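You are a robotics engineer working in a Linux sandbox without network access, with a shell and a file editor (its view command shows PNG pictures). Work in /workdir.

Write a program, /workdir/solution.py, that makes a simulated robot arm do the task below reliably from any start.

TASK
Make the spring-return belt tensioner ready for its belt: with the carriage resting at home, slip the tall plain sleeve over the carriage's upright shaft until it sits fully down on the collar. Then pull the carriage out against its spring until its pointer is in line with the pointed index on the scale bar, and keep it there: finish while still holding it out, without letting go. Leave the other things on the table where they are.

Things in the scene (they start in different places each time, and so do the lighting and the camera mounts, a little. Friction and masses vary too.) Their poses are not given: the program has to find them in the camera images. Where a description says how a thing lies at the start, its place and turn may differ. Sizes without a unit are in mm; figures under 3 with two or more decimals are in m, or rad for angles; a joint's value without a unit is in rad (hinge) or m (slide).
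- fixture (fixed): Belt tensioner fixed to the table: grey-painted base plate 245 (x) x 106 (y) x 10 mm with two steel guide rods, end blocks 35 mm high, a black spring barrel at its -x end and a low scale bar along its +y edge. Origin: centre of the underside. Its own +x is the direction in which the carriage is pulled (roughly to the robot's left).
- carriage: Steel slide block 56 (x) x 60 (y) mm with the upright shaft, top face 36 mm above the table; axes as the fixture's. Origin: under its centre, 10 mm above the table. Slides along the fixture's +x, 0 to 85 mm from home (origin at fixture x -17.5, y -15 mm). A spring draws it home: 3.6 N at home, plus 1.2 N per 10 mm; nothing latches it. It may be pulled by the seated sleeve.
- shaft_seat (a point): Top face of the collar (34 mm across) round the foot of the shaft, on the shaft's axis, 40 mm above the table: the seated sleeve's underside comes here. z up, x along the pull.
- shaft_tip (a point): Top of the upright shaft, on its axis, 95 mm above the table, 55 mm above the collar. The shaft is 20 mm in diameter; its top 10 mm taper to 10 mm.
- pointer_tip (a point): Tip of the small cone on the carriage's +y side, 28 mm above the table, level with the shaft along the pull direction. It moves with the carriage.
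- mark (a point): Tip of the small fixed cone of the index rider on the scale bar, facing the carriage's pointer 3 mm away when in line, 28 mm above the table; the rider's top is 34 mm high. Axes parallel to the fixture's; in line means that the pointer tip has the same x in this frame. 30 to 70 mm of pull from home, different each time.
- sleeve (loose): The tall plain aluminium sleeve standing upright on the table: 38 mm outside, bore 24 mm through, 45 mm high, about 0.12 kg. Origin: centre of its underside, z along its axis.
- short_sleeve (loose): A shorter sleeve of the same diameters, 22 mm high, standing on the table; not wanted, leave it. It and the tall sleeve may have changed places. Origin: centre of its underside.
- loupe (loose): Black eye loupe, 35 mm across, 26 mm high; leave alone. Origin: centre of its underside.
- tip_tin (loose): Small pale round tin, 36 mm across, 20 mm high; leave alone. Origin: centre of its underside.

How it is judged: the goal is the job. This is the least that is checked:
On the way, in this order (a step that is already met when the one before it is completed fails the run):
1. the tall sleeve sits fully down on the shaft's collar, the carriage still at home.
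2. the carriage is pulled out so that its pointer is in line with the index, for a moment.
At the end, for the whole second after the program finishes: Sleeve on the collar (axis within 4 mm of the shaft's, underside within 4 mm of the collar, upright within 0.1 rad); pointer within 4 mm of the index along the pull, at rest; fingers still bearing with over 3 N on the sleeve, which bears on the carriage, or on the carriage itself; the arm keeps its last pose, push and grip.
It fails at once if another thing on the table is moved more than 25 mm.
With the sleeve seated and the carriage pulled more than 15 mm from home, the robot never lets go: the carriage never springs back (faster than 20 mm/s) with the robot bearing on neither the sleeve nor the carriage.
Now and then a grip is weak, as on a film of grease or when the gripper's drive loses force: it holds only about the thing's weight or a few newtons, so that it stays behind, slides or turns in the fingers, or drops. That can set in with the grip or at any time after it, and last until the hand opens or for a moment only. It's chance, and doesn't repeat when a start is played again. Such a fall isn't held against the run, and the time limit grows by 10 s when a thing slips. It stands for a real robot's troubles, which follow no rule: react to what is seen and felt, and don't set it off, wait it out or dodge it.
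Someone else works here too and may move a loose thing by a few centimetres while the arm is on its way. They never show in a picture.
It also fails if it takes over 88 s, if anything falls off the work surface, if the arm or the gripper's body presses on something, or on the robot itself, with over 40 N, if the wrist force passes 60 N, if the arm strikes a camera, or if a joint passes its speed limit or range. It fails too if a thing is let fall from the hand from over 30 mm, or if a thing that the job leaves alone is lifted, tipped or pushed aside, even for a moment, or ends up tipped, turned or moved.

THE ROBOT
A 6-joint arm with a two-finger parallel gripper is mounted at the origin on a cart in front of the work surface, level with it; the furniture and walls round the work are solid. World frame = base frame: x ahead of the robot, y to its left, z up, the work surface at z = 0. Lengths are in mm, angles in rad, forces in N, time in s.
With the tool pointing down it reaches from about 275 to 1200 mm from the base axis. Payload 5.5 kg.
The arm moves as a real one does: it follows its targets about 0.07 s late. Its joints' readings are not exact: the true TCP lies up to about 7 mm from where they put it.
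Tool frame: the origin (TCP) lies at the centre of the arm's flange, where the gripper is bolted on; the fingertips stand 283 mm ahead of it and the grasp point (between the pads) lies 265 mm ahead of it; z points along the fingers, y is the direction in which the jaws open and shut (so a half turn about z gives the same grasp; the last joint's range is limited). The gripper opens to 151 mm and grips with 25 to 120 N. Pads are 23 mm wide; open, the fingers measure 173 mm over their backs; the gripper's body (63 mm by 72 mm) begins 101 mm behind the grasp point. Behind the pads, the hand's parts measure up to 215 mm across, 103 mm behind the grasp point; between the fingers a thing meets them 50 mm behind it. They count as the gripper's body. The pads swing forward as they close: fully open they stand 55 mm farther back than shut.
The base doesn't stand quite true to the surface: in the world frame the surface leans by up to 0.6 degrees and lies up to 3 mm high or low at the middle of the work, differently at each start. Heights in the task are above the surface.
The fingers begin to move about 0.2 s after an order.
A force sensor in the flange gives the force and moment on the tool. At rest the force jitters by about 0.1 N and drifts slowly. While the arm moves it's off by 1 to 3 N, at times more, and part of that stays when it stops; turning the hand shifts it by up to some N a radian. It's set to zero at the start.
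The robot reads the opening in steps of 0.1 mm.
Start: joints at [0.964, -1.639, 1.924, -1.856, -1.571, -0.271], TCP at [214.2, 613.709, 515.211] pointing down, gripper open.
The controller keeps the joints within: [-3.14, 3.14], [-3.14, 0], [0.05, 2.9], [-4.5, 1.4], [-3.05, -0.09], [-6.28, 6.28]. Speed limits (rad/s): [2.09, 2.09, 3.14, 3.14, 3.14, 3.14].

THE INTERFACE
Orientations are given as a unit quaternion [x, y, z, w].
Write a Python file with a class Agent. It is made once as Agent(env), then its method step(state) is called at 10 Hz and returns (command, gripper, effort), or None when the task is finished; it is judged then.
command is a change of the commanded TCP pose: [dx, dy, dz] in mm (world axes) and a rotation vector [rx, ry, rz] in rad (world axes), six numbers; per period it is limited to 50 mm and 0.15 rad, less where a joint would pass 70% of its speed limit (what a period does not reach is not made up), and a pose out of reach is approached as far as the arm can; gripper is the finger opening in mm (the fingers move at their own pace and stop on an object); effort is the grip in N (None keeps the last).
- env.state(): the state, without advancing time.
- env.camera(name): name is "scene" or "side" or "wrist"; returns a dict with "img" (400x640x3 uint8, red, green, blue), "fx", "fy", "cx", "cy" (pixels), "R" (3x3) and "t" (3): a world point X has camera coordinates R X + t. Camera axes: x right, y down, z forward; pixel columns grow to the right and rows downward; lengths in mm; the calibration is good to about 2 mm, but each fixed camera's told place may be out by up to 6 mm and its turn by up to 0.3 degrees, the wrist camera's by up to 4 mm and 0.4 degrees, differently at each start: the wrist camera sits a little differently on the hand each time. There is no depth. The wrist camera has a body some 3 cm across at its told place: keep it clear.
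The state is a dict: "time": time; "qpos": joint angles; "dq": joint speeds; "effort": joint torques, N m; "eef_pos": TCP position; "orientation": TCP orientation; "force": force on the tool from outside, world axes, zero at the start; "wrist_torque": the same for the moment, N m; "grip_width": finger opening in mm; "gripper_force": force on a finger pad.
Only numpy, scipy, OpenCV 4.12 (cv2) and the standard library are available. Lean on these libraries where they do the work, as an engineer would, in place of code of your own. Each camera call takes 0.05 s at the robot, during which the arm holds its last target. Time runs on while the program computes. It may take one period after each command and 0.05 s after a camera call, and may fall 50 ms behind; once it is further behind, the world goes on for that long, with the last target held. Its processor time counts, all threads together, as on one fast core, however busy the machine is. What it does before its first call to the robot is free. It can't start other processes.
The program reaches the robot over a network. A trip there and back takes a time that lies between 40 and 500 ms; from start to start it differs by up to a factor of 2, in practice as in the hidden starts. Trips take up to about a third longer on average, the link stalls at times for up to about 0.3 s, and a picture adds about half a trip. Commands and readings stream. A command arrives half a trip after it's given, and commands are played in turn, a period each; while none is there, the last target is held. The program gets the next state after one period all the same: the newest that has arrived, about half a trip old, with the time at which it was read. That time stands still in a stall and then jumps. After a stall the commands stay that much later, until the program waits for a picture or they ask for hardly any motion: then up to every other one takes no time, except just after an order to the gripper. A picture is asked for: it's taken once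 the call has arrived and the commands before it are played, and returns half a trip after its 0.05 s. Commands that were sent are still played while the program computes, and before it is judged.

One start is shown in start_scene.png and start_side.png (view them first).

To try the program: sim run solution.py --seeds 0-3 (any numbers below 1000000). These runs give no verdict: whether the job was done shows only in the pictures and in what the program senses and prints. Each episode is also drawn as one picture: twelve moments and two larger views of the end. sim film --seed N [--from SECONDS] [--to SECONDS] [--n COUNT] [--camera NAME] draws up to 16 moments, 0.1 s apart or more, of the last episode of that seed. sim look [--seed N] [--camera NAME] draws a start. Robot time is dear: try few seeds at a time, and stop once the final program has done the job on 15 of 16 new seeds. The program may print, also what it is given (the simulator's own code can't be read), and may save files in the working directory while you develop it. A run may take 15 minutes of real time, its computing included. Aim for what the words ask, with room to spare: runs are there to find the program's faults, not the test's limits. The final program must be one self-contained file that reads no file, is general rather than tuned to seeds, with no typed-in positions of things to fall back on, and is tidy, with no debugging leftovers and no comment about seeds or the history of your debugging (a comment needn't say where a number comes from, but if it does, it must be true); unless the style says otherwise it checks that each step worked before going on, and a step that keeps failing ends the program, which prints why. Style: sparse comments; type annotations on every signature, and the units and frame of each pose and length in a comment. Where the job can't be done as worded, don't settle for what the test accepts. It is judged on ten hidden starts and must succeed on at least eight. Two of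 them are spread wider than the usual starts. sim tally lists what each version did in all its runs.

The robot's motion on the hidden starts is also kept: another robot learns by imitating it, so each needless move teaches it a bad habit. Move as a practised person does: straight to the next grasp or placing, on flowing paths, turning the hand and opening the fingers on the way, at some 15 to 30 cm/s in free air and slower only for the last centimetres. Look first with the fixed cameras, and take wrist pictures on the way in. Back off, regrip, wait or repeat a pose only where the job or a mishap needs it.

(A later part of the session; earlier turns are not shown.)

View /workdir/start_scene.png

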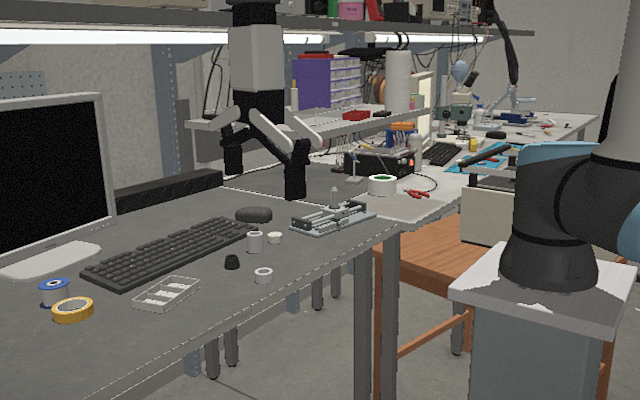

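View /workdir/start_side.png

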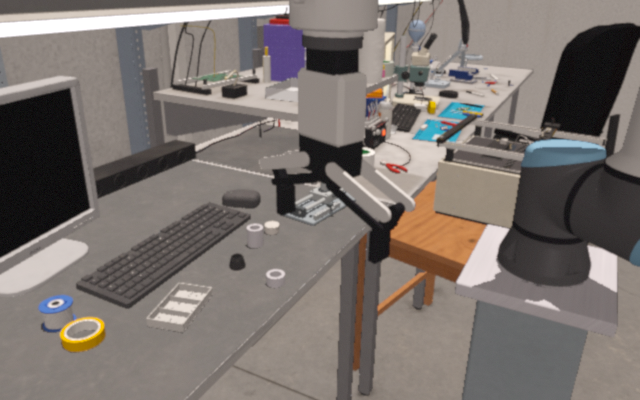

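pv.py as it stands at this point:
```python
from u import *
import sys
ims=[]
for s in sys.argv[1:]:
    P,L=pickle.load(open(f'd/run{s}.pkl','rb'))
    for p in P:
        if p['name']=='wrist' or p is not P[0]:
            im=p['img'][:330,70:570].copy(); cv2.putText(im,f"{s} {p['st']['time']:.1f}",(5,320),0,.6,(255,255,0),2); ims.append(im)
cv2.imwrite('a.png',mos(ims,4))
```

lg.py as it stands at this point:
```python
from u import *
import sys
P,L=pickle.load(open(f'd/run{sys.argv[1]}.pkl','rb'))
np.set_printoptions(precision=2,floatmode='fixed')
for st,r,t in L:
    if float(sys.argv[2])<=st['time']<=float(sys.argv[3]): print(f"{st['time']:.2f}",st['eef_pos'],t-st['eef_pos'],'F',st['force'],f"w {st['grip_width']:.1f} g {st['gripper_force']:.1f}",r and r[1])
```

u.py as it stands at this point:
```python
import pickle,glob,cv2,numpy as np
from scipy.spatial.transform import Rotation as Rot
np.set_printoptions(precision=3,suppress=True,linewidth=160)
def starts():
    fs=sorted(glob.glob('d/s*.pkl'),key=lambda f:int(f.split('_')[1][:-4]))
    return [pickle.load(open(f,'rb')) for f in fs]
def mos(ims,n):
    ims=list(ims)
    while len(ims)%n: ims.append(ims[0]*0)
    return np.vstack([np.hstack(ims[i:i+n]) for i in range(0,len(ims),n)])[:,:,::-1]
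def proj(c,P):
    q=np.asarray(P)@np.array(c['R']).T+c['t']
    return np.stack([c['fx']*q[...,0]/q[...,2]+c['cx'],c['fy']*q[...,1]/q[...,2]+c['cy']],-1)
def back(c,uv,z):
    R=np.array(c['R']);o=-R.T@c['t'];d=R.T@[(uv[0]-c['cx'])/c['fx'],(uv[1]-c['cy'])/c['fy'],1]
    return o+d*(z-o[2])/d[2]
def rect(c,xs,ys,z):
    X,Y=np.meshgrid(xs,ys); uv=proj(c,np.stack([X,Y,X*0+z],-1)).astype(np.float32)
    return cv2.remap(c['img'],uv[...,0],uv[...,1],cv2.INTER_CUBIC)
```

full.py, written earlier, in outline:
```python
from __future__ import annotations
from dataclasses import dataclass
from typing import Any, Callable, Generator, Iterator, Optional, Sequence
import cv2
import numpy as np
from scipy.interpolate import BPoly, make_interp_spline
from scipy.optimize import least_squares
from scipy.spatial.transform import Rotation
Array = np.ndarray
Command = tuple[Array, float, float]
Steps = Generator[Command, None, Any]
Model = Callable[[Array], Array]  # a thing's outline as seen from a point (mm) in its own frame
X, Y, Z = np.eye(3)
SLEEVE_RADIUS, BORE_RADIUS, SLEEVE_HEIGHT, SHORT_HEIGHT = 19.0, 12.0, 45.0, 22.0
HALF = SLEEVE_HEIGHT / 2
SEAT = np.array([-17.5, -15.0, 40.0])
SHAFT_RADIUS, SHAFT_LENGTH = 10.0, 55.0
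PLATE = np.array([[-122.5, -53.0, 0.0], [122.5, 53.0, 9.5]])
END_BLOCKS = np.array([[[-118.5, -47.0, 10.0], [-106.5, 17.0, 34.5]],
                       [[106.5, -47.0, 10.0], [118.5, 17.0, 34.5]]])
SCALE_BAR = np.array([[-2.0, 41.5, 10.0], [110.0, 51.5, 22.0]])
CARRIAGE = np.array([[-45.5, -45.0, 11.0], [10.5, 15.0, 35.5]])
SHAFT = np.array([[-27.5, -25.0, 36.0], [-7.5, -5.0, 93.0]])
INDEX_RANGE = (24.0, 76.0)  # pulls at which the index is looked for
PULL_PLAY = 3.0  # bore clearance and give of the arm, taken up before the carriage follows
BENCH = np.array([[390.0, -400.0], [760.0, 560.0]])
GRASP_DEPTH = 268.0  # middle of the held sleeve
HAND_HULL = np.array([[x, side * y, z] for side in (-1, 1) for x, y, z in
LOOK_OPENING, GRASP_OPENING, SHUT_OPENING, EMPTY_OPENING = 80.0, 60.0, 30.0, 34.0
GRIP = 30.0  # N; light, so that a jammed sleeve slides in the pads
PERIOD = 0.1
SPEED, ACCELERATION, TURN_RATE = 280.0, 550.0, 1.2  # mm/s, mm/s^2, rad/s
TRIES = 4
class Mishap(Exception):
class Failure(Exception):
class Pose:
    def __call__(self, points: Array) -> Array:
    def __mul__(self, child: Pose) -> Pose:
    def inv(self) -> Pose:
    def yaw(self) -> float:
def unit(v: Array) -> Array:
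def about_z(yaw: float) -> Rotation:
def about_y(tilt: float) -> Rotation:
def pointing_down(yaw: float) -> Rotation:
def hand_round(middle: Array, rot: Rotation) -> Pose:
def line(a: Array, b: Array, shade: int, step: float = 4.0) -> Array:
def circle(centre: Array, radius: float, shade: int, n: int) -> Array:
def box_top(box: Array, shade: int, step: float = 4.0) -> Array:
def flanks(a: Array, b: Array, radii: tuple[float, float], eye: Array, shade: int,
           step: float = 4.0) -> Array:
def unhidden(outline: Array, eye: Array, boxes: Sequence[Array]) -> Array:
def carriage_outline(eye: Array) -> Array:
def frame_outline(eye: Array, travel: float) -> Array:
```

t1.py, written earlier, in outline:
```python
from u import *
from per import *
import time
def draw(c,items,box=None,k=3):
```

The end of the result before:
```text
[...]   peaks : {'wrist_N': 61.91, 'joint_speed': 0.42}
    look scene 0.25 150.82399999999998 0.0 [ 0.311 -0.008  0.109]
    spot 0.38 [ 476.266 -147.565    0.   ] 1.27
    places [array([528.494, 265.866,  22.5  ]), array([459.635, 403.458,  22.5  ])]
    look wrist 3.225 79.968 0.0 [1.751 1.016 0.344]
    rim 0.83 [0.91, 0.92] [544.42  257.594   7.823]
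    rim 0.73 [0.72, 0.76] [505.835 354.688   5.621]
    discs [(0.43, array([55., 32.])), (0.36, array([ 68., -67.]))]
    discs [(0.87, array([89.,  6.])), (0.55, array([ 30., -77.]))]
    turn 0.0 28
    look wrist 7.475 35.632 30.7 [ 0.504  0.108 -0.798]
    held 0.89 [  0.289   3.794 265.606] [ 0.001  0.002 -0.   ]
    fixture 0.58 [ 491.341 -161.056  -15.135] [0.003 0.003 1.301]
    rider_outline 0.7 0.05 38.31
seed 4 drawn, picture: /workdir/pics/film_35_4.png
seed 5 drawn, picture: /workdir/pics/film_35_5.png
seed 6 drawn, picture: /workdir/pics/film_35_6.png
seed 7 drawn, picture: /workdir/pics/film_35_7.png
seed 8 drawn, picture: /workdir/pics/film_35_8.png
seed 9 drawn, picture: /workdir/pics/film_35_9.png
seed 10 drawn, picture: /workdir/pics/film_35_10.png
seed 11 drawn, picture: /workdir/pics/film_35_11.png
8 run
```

```bash
cd /workdir; sim film --seed 4 --from 3.6 --to 6.24 --n 12 --camera wrist; sim film --seed 11 --from 7.4 --to 9.48 --n 12 --camera wrist; python3 pv.py 5 6 8 10; python3 lg.py 10 4.5 6.2;python3 lg.py 10 8 11.5
```

View /workdir/a.png

```text
picture: /workdir/pics/part_0_4.png
picture: /workdir/pics/part_1_11.png
4.59 [525.97 197.07 310.42] [ -0.10  -0.01 -29.36] F [ 1.92 -4.03 -0.08] w 60.0 g 0.0 30.0
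4.67 [525.85 197.03 299.39] [  0.02   0.03 -18.33] F [ 0.84 -2.82 -0.38] w 60.0 g 0.0 30.0
4.78 [525.78 197.02 287.84] [ 0.10  0.04 -6.78] F [ 0.59 -1.30 -0.57] w 60.0 g 0.0 30.0
4.80 [525.80 197.04 285.94] [ 0.07  0.02 -4.89] F [ 1.19 -2.38 -0.12] w 60.0 g 0.0 30.0
4.80 [525.80 197.04 285.94] [ 0.07  0.02 -4.89] F [ 1.19 -2.38 -0.12] w 60.0 g 0.0 30.0
5.08 [525.97 197.07 281.21] [-0.10 -0.01  2.54] F [ 1.50 -2.25  1.02] w 35.6 g 30.5 30.0
5.17 [525.97 197.03 281.20] [-0.10 -0.01 10.64] F [ 1.76 -2.17  1.08] w 35.6 g 30.6 30.0
5.28 [525.94 197.04 281.17] [-0.10 -0.38 24.14] F [ 1.56 -2.15  1.08] w 35.6 g 30.6 30.0
5.39 [525.94 197.06 281.20] [-0.29 -2.60 42.84] F [ 1.81 -1.80  0.71] w 35.6 g 30.6 30.0
5.49 [525.79 197.04 282.54] [ -0.88 -11.38  63.94] F [ 1.26 -1.54 -1.72] w 35.6 g 30.4 30.0
5.54 [525.68 197.03 284.62] [ -2.43 -31.02  80.98] F [ 0.71 -2.36 -2.95] w 35.6 g 30.4 30.0
5.67 [525.74 196.78 297.08] [ -4.60 -55.58  80.57] F [ 0.72 -2.22 -2.50] w 35.6 g 30.4 30.0
5.79 [525.68 195.36 315.74] [ -6.77 -80.61  69.84] F [ 0.21 -2.77 -1.84] w 35.6 g 30.4 30.0
5.86 [525.69 193.48 325.80] [  -9.07 -105.79   65.35] F [ 2.60 -0.18 -4.36] w 35.6 g 30.4 30.0
5.99 [524.52 178.87 352.53] [ -10.22 -118.49   42.72] F [ 0.80  0.53 -0.08] w 35.6 g 30.4 30.0
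6.05 [523.58 167.42 363.39] [ -11.60 -134.49   34.98] F [1.30 0.80 1.00] w 35.6 g 30.3 30.0
6.19 [520.68 132.53 380.40] [ -11.03 -127.11   20.39] F [ 0.59 -3.03 -1.27] w 35.6 g 30.3 30.0
8.18 [ 487.61 -254.87  407.99] [ 2.65  2.04 -6.85] F [ 1.11 -1.40 -1.01] w 35.6 g 30.4 30.0
8.27 [ 487.60 -254.87  408.00] [  4.81   3.72 -16.05] F [ 1.10 -1.58 -1.34] w 35.6 g 30.4 30.0
8.38 [ 487.71 -254.78  407.89] [  5.56   4.31 -26.19] F [ 1.08 -1.51 -0.65] w 35.6 g 30.3 30.0
8.44 [ 488.07 -254.53  407.03] [  5.26   4.09 -31.85] F [ 0.98 -1.83 -0.05] w 35.6 g 30.3 30.0
8.57 [ 490.04 -253.01  401.67] [  3.29   2.58 -31.70] F [ 0.98 -2.06  0.77] w 35.6 g 30.3 30.0
8.64 [ 491.40 -252.07  396.63] [  1.93   1.63 -31.88] F [ 0.46 -2.10  1.04] w 35.6 g 30.3 30.0
8.77 [ 493.01 -250.67  384.54] [  0.32   0.24 -25.01] F [ 0.58 -2.41 -3.42] w 35.6 g 30.4 30.0
8.88 [ 493.28 -250.39  376.72] [  0.05  -0.04 -22.40] F [ 0.79 -2.12 -0.76] w 35.6 g 30.4 30.0
8.98 [ 493.29 -250.37  371.20] [  0.04  -0.06 -22.10] F [ 1.48 -2.14 -0.51] w 35.6 g 30.4 30.0
9.07 [ 493.30 -250.41  366.44] [  0.03  -0.02 -22.55] F [ 1.73 -2.58 -0.57] w 35.6 g 30.4 30.0
9.17 [ 493.31 -250.40  361.67] [  0.02  -0.03 -23.00] F [ 1.52 -1.91 -0.84] w 35.6 g 30.4 30.0
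9.28 [ 493.30 -250.41  356.02] [  0.02  -0.02 -22.56] F [ 1.34 -1.68 -1.49] w 35.6 g 30.4 30.0
9.38 [ 493.30 -250.41  350.80] [  0.03  -0.02 -22.56] F [ 1.45 -2.60 -1.14] w 35.6 g 30.4 30.0
9.45 [ 493.31 -250.39  347.32] [  0.02  -0.04 -24.29] F [ 1.23 -1.81 -1.02] w 35.6 g 30.4 30.0
9.58 [ 493.31 -250.39  340.39] [  0.02  -0.04 -20.21] F [ 1.18 -1.47 -1.12] w 35.6 g 30.4 30.0
9.68 [ 493.30 -250.39  335.16] [  0.03  -0.05 -14.98] F [ 1.66 -1.00 -0.42] w 35.6 g 30.3 30.0
9.78 [ 493.29 -250.39  330.37] [  0.03  -0.04 -10.19] F [ 1.24 -1.87 -0.08] w 35.6 g 30.4 30.0
9.86 [ 493.31 -250.38  326.05] [ 0.02 -0.05 -5.87] F [ 0.70 -1.12 -0.13] w 35.6 g 30.4 30.0
9.93 [ 493.27 -250.35  322.91] [ 0.05 -0.08 -2.73] F [ 0.70 -1.80 -1.25] w 35.6 g 30.4 30.0
10.07 [ 493.23 -250.33  319.98] [ 0.10 -0.10 -0.20] F [ 1.01 -1.40 -0.74] w 35.6 g 30.4 30.0
10.17 [ 493.26 -250.37  320.02] [ 0.07 -0.07 -0.64] F [ 0.97 -1.62 -0.60] w 35.6 g 30.4 30.0
10.28 [ 493.28 -250.35  320.03] [ 0.05 -0.09 -1.05] F [ 1.25 -1.07 -0.90] w 35.6 g 30.4 30.0
10.35 [ 493.29 -250.34  320.06] [ 0.04 -0.09 -1.48] F [ 0.67 -1.18 -0.78] w 35.6 g 30.4 30.0
10.47 [ 493.28 -250.34  319.89] [ 0.05 -0.09 -1.71] F [ 0.85 -1.01 -0.19] w 35.6 g 30.4 30.0
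10.57 [ 493.40 -250.40  319.77] [-0.07 -0.03  0.00] F [-0.17  1.42  7.54] w 35.6 g 31.3 30.0
10.68 [ 493.51 -250.46  319.64] [0.23 2.30 0.30] F [-2.83  4.79 17.77] w 35.6 g 32.3 30.0
10.76 [ 493.56 -250.49  319.57] [1.37 8.77 0.67] F [-5.98  7.60 26.24] w 35.6 g 33.2 30.0
10.86 [ 493.61 -250.49  319.46] [ 2.61 16.00  1.19] F [-10.18  11.44  36.89] w 35.6 g 34.4 30.0
10.96 [ 493.56 -250.43  319.71] [ 4.05 23.14  1.08] F [-1.98  4.57 13.13] w 35.6 g 31.9 30.0
11.08 [ 493.61 -249.10  319.99] [ 5.43 29.01  0.81] F [ 0.85 -2.97 -0.83] w 35.6 g 30.4 30.0
11.18 [ 494.33 -245.03  320.15] [ 6.13 32.14  0.66] F [ 0.79 -7.71 -2.05] w 35.6 g 30.5 30.0
11.26 [ 495.36 -239.61  320.52] [ 6.53 33.92  0.28] F [-0.20 -7.88 -2.41] w 35.6 g 30.5 30.0
11.35 [ 496.56 -233.04  320.84] [ 6.59 33.77 -0.04] F [ 0.26 -8.69 -1.81] w 35.6 g 30.5 30.0
11.43 [ 497.61 -227.65  320.97] [ 5.99 30.65 -0.17] F [ 0.05 -9.31 -1.81] w 35.6 g 30.5 30.0
```

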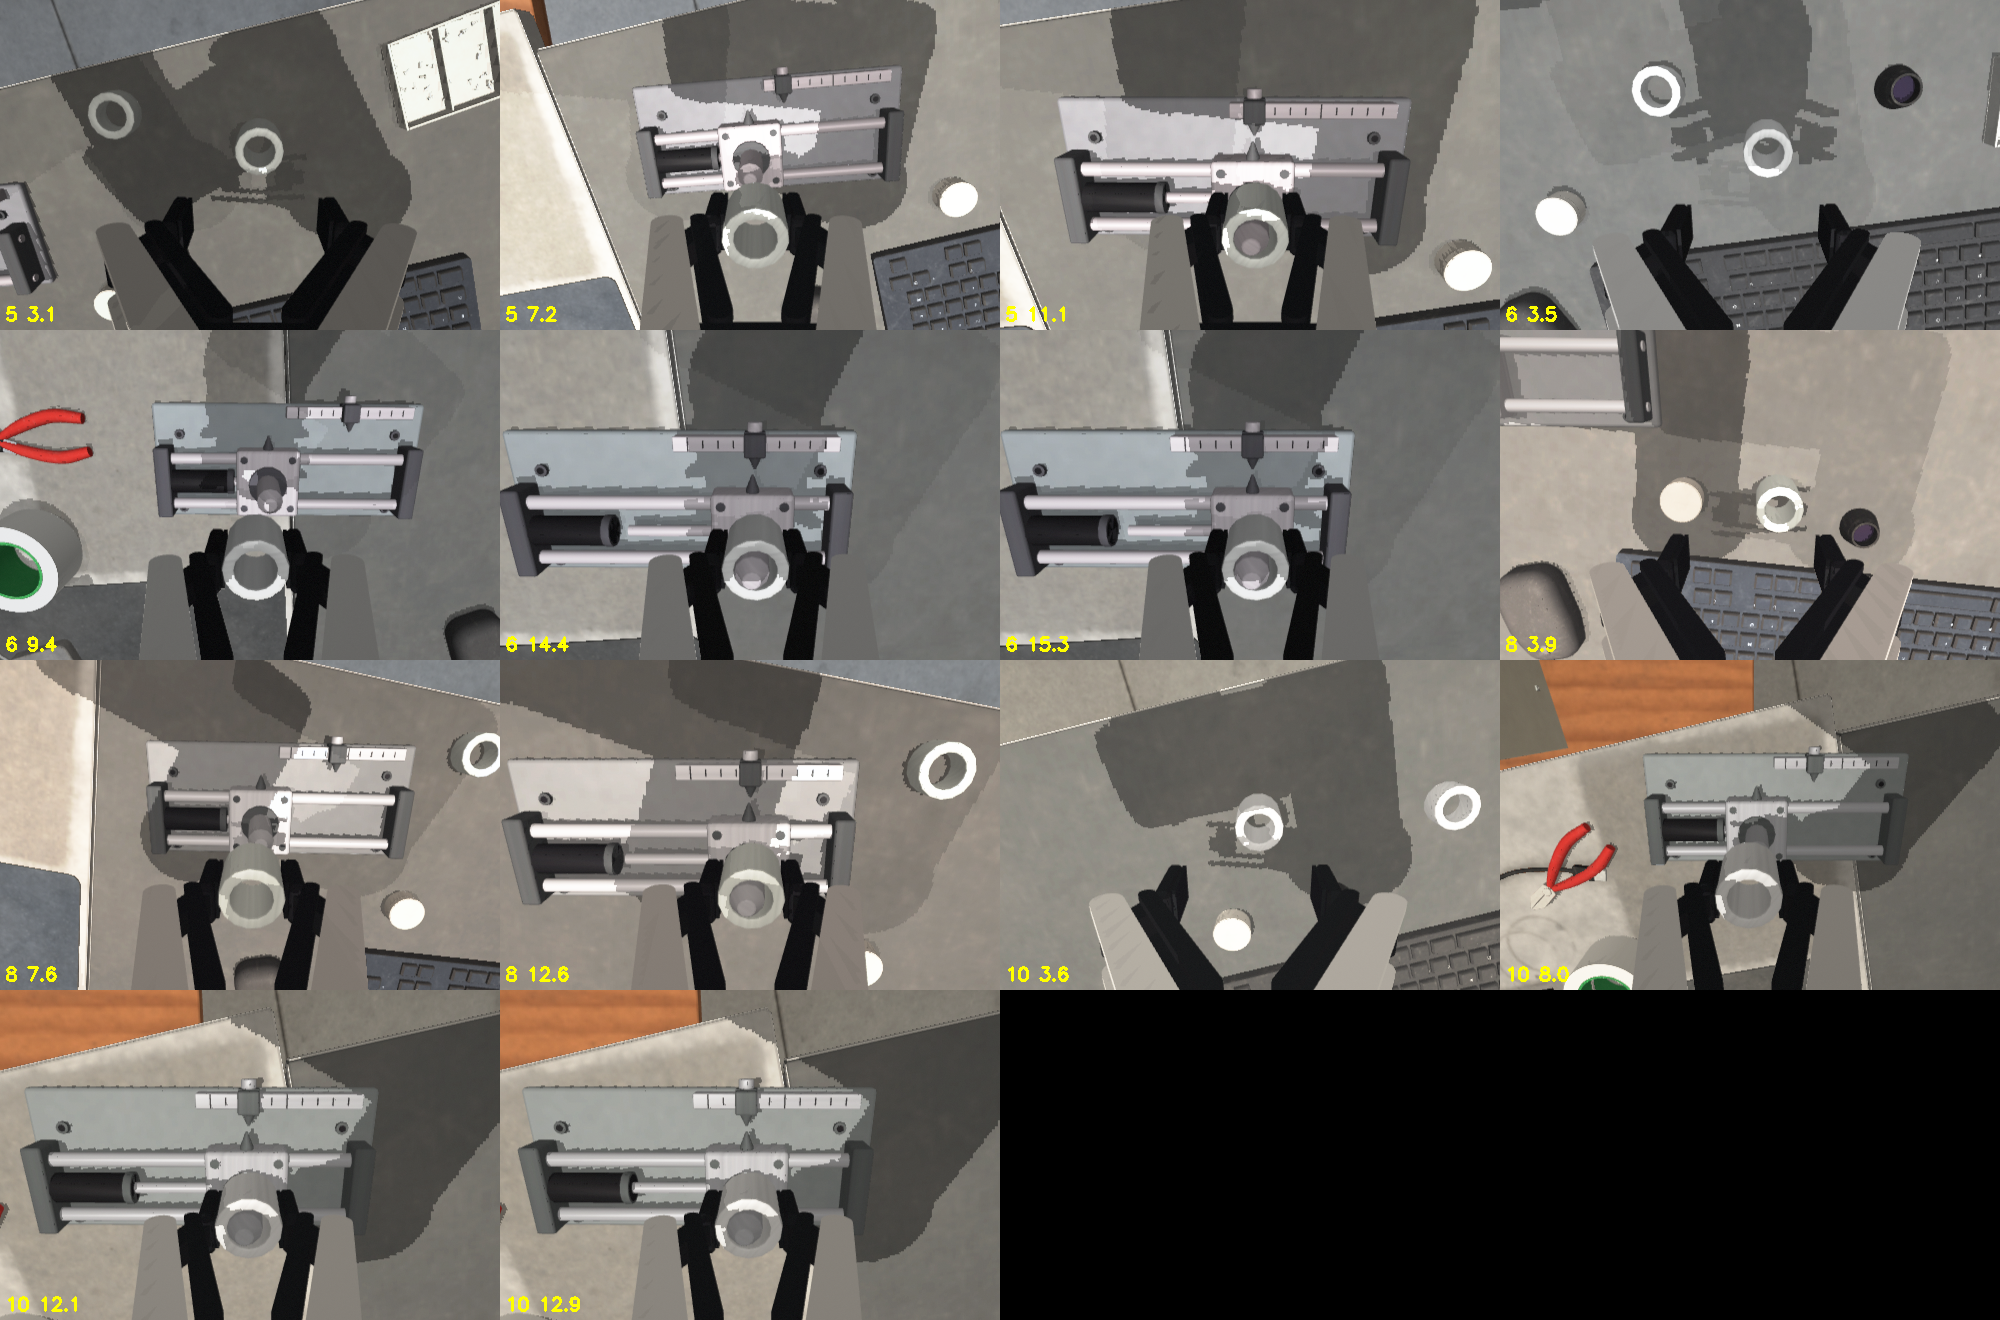

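View /workdir/pics/part_0_4.png

View /workdir/pics/part_1_11.png

```bash
cd /workdir; cat > t3.py <<'E'
from u import *
from full import *
from t1 import draw
ims=[]
for s in (0,1,2,3,5,6,7,8,9,10):
    P,L=pickle.load(open(f'd/run{s}.pkl','rb'));c=P[2];h=Pose(c['st']['eef_pos'],Rot.from_quat(c['st']['orientation']))
    v=View(c);p=held_sleeve(v,h); ims.append(draw(c,[(sleeve_outline(p.inv()(v.eye)),p)],(280,172,372,278),5))
cv2.imwrite('a.png',mos(ims,4))
E
python3 t3.py
```

View /workdir/a.png

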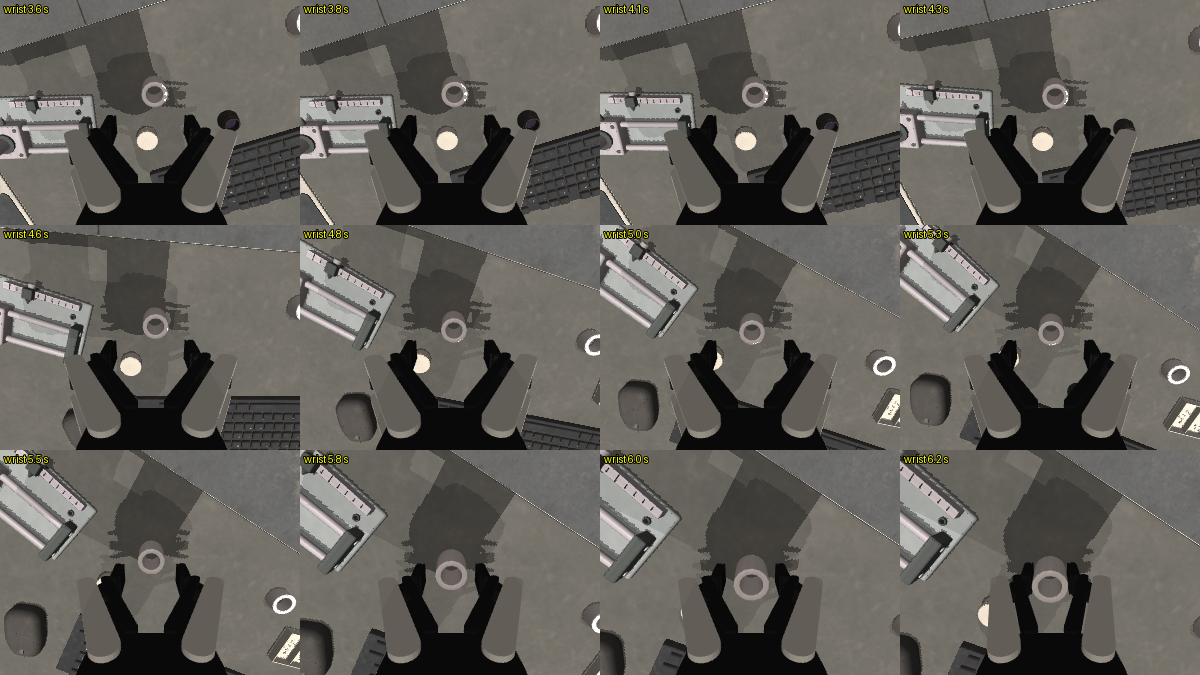

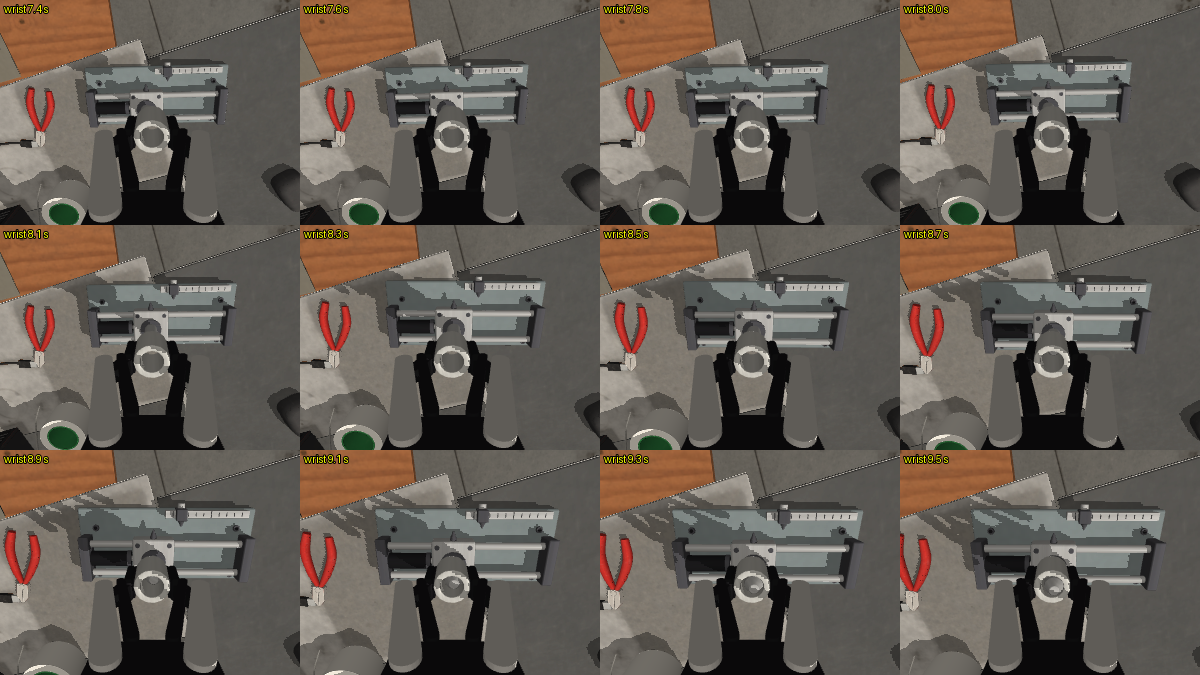

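```text
DBG held 0.9 [  0.218   1.256 266.767] [0.001 0.004 0.   ]
DBG held 0.82 [  1.587  -2.502 264.339] [ 0.    -0.005  0.   ]
DBG held 0.92 [  4.017   1.016 262.893] [ 0.001 -0.014 -0.   ]
DBG held 0.66 [  0.424   0.305 263.697] [-0.     0.017  0.   ]
DBG held 0.9 [  1.838   3.27  263.921] [-0.001  0.002 -0.   ]
DBG held 1.02 [ -0.78    3.338 265.977] [-0.001 -0.001 -0.   ]
DBG held 0.71 [  0.919   1.077 264.852] [-0.001  0.008 -0.   ]
DBG held 0.87 [ -0.05    0.778 264.947] [-0.    -0.003  0.   ]
DBG held 0.88 [ -0.198   3.814 265.41 ] [ 0.    -0.009 -0.   ]
DBG held 0.82 [  1.738  -0.491 263.218] [ 0.001  0.003 -0.   ]
```

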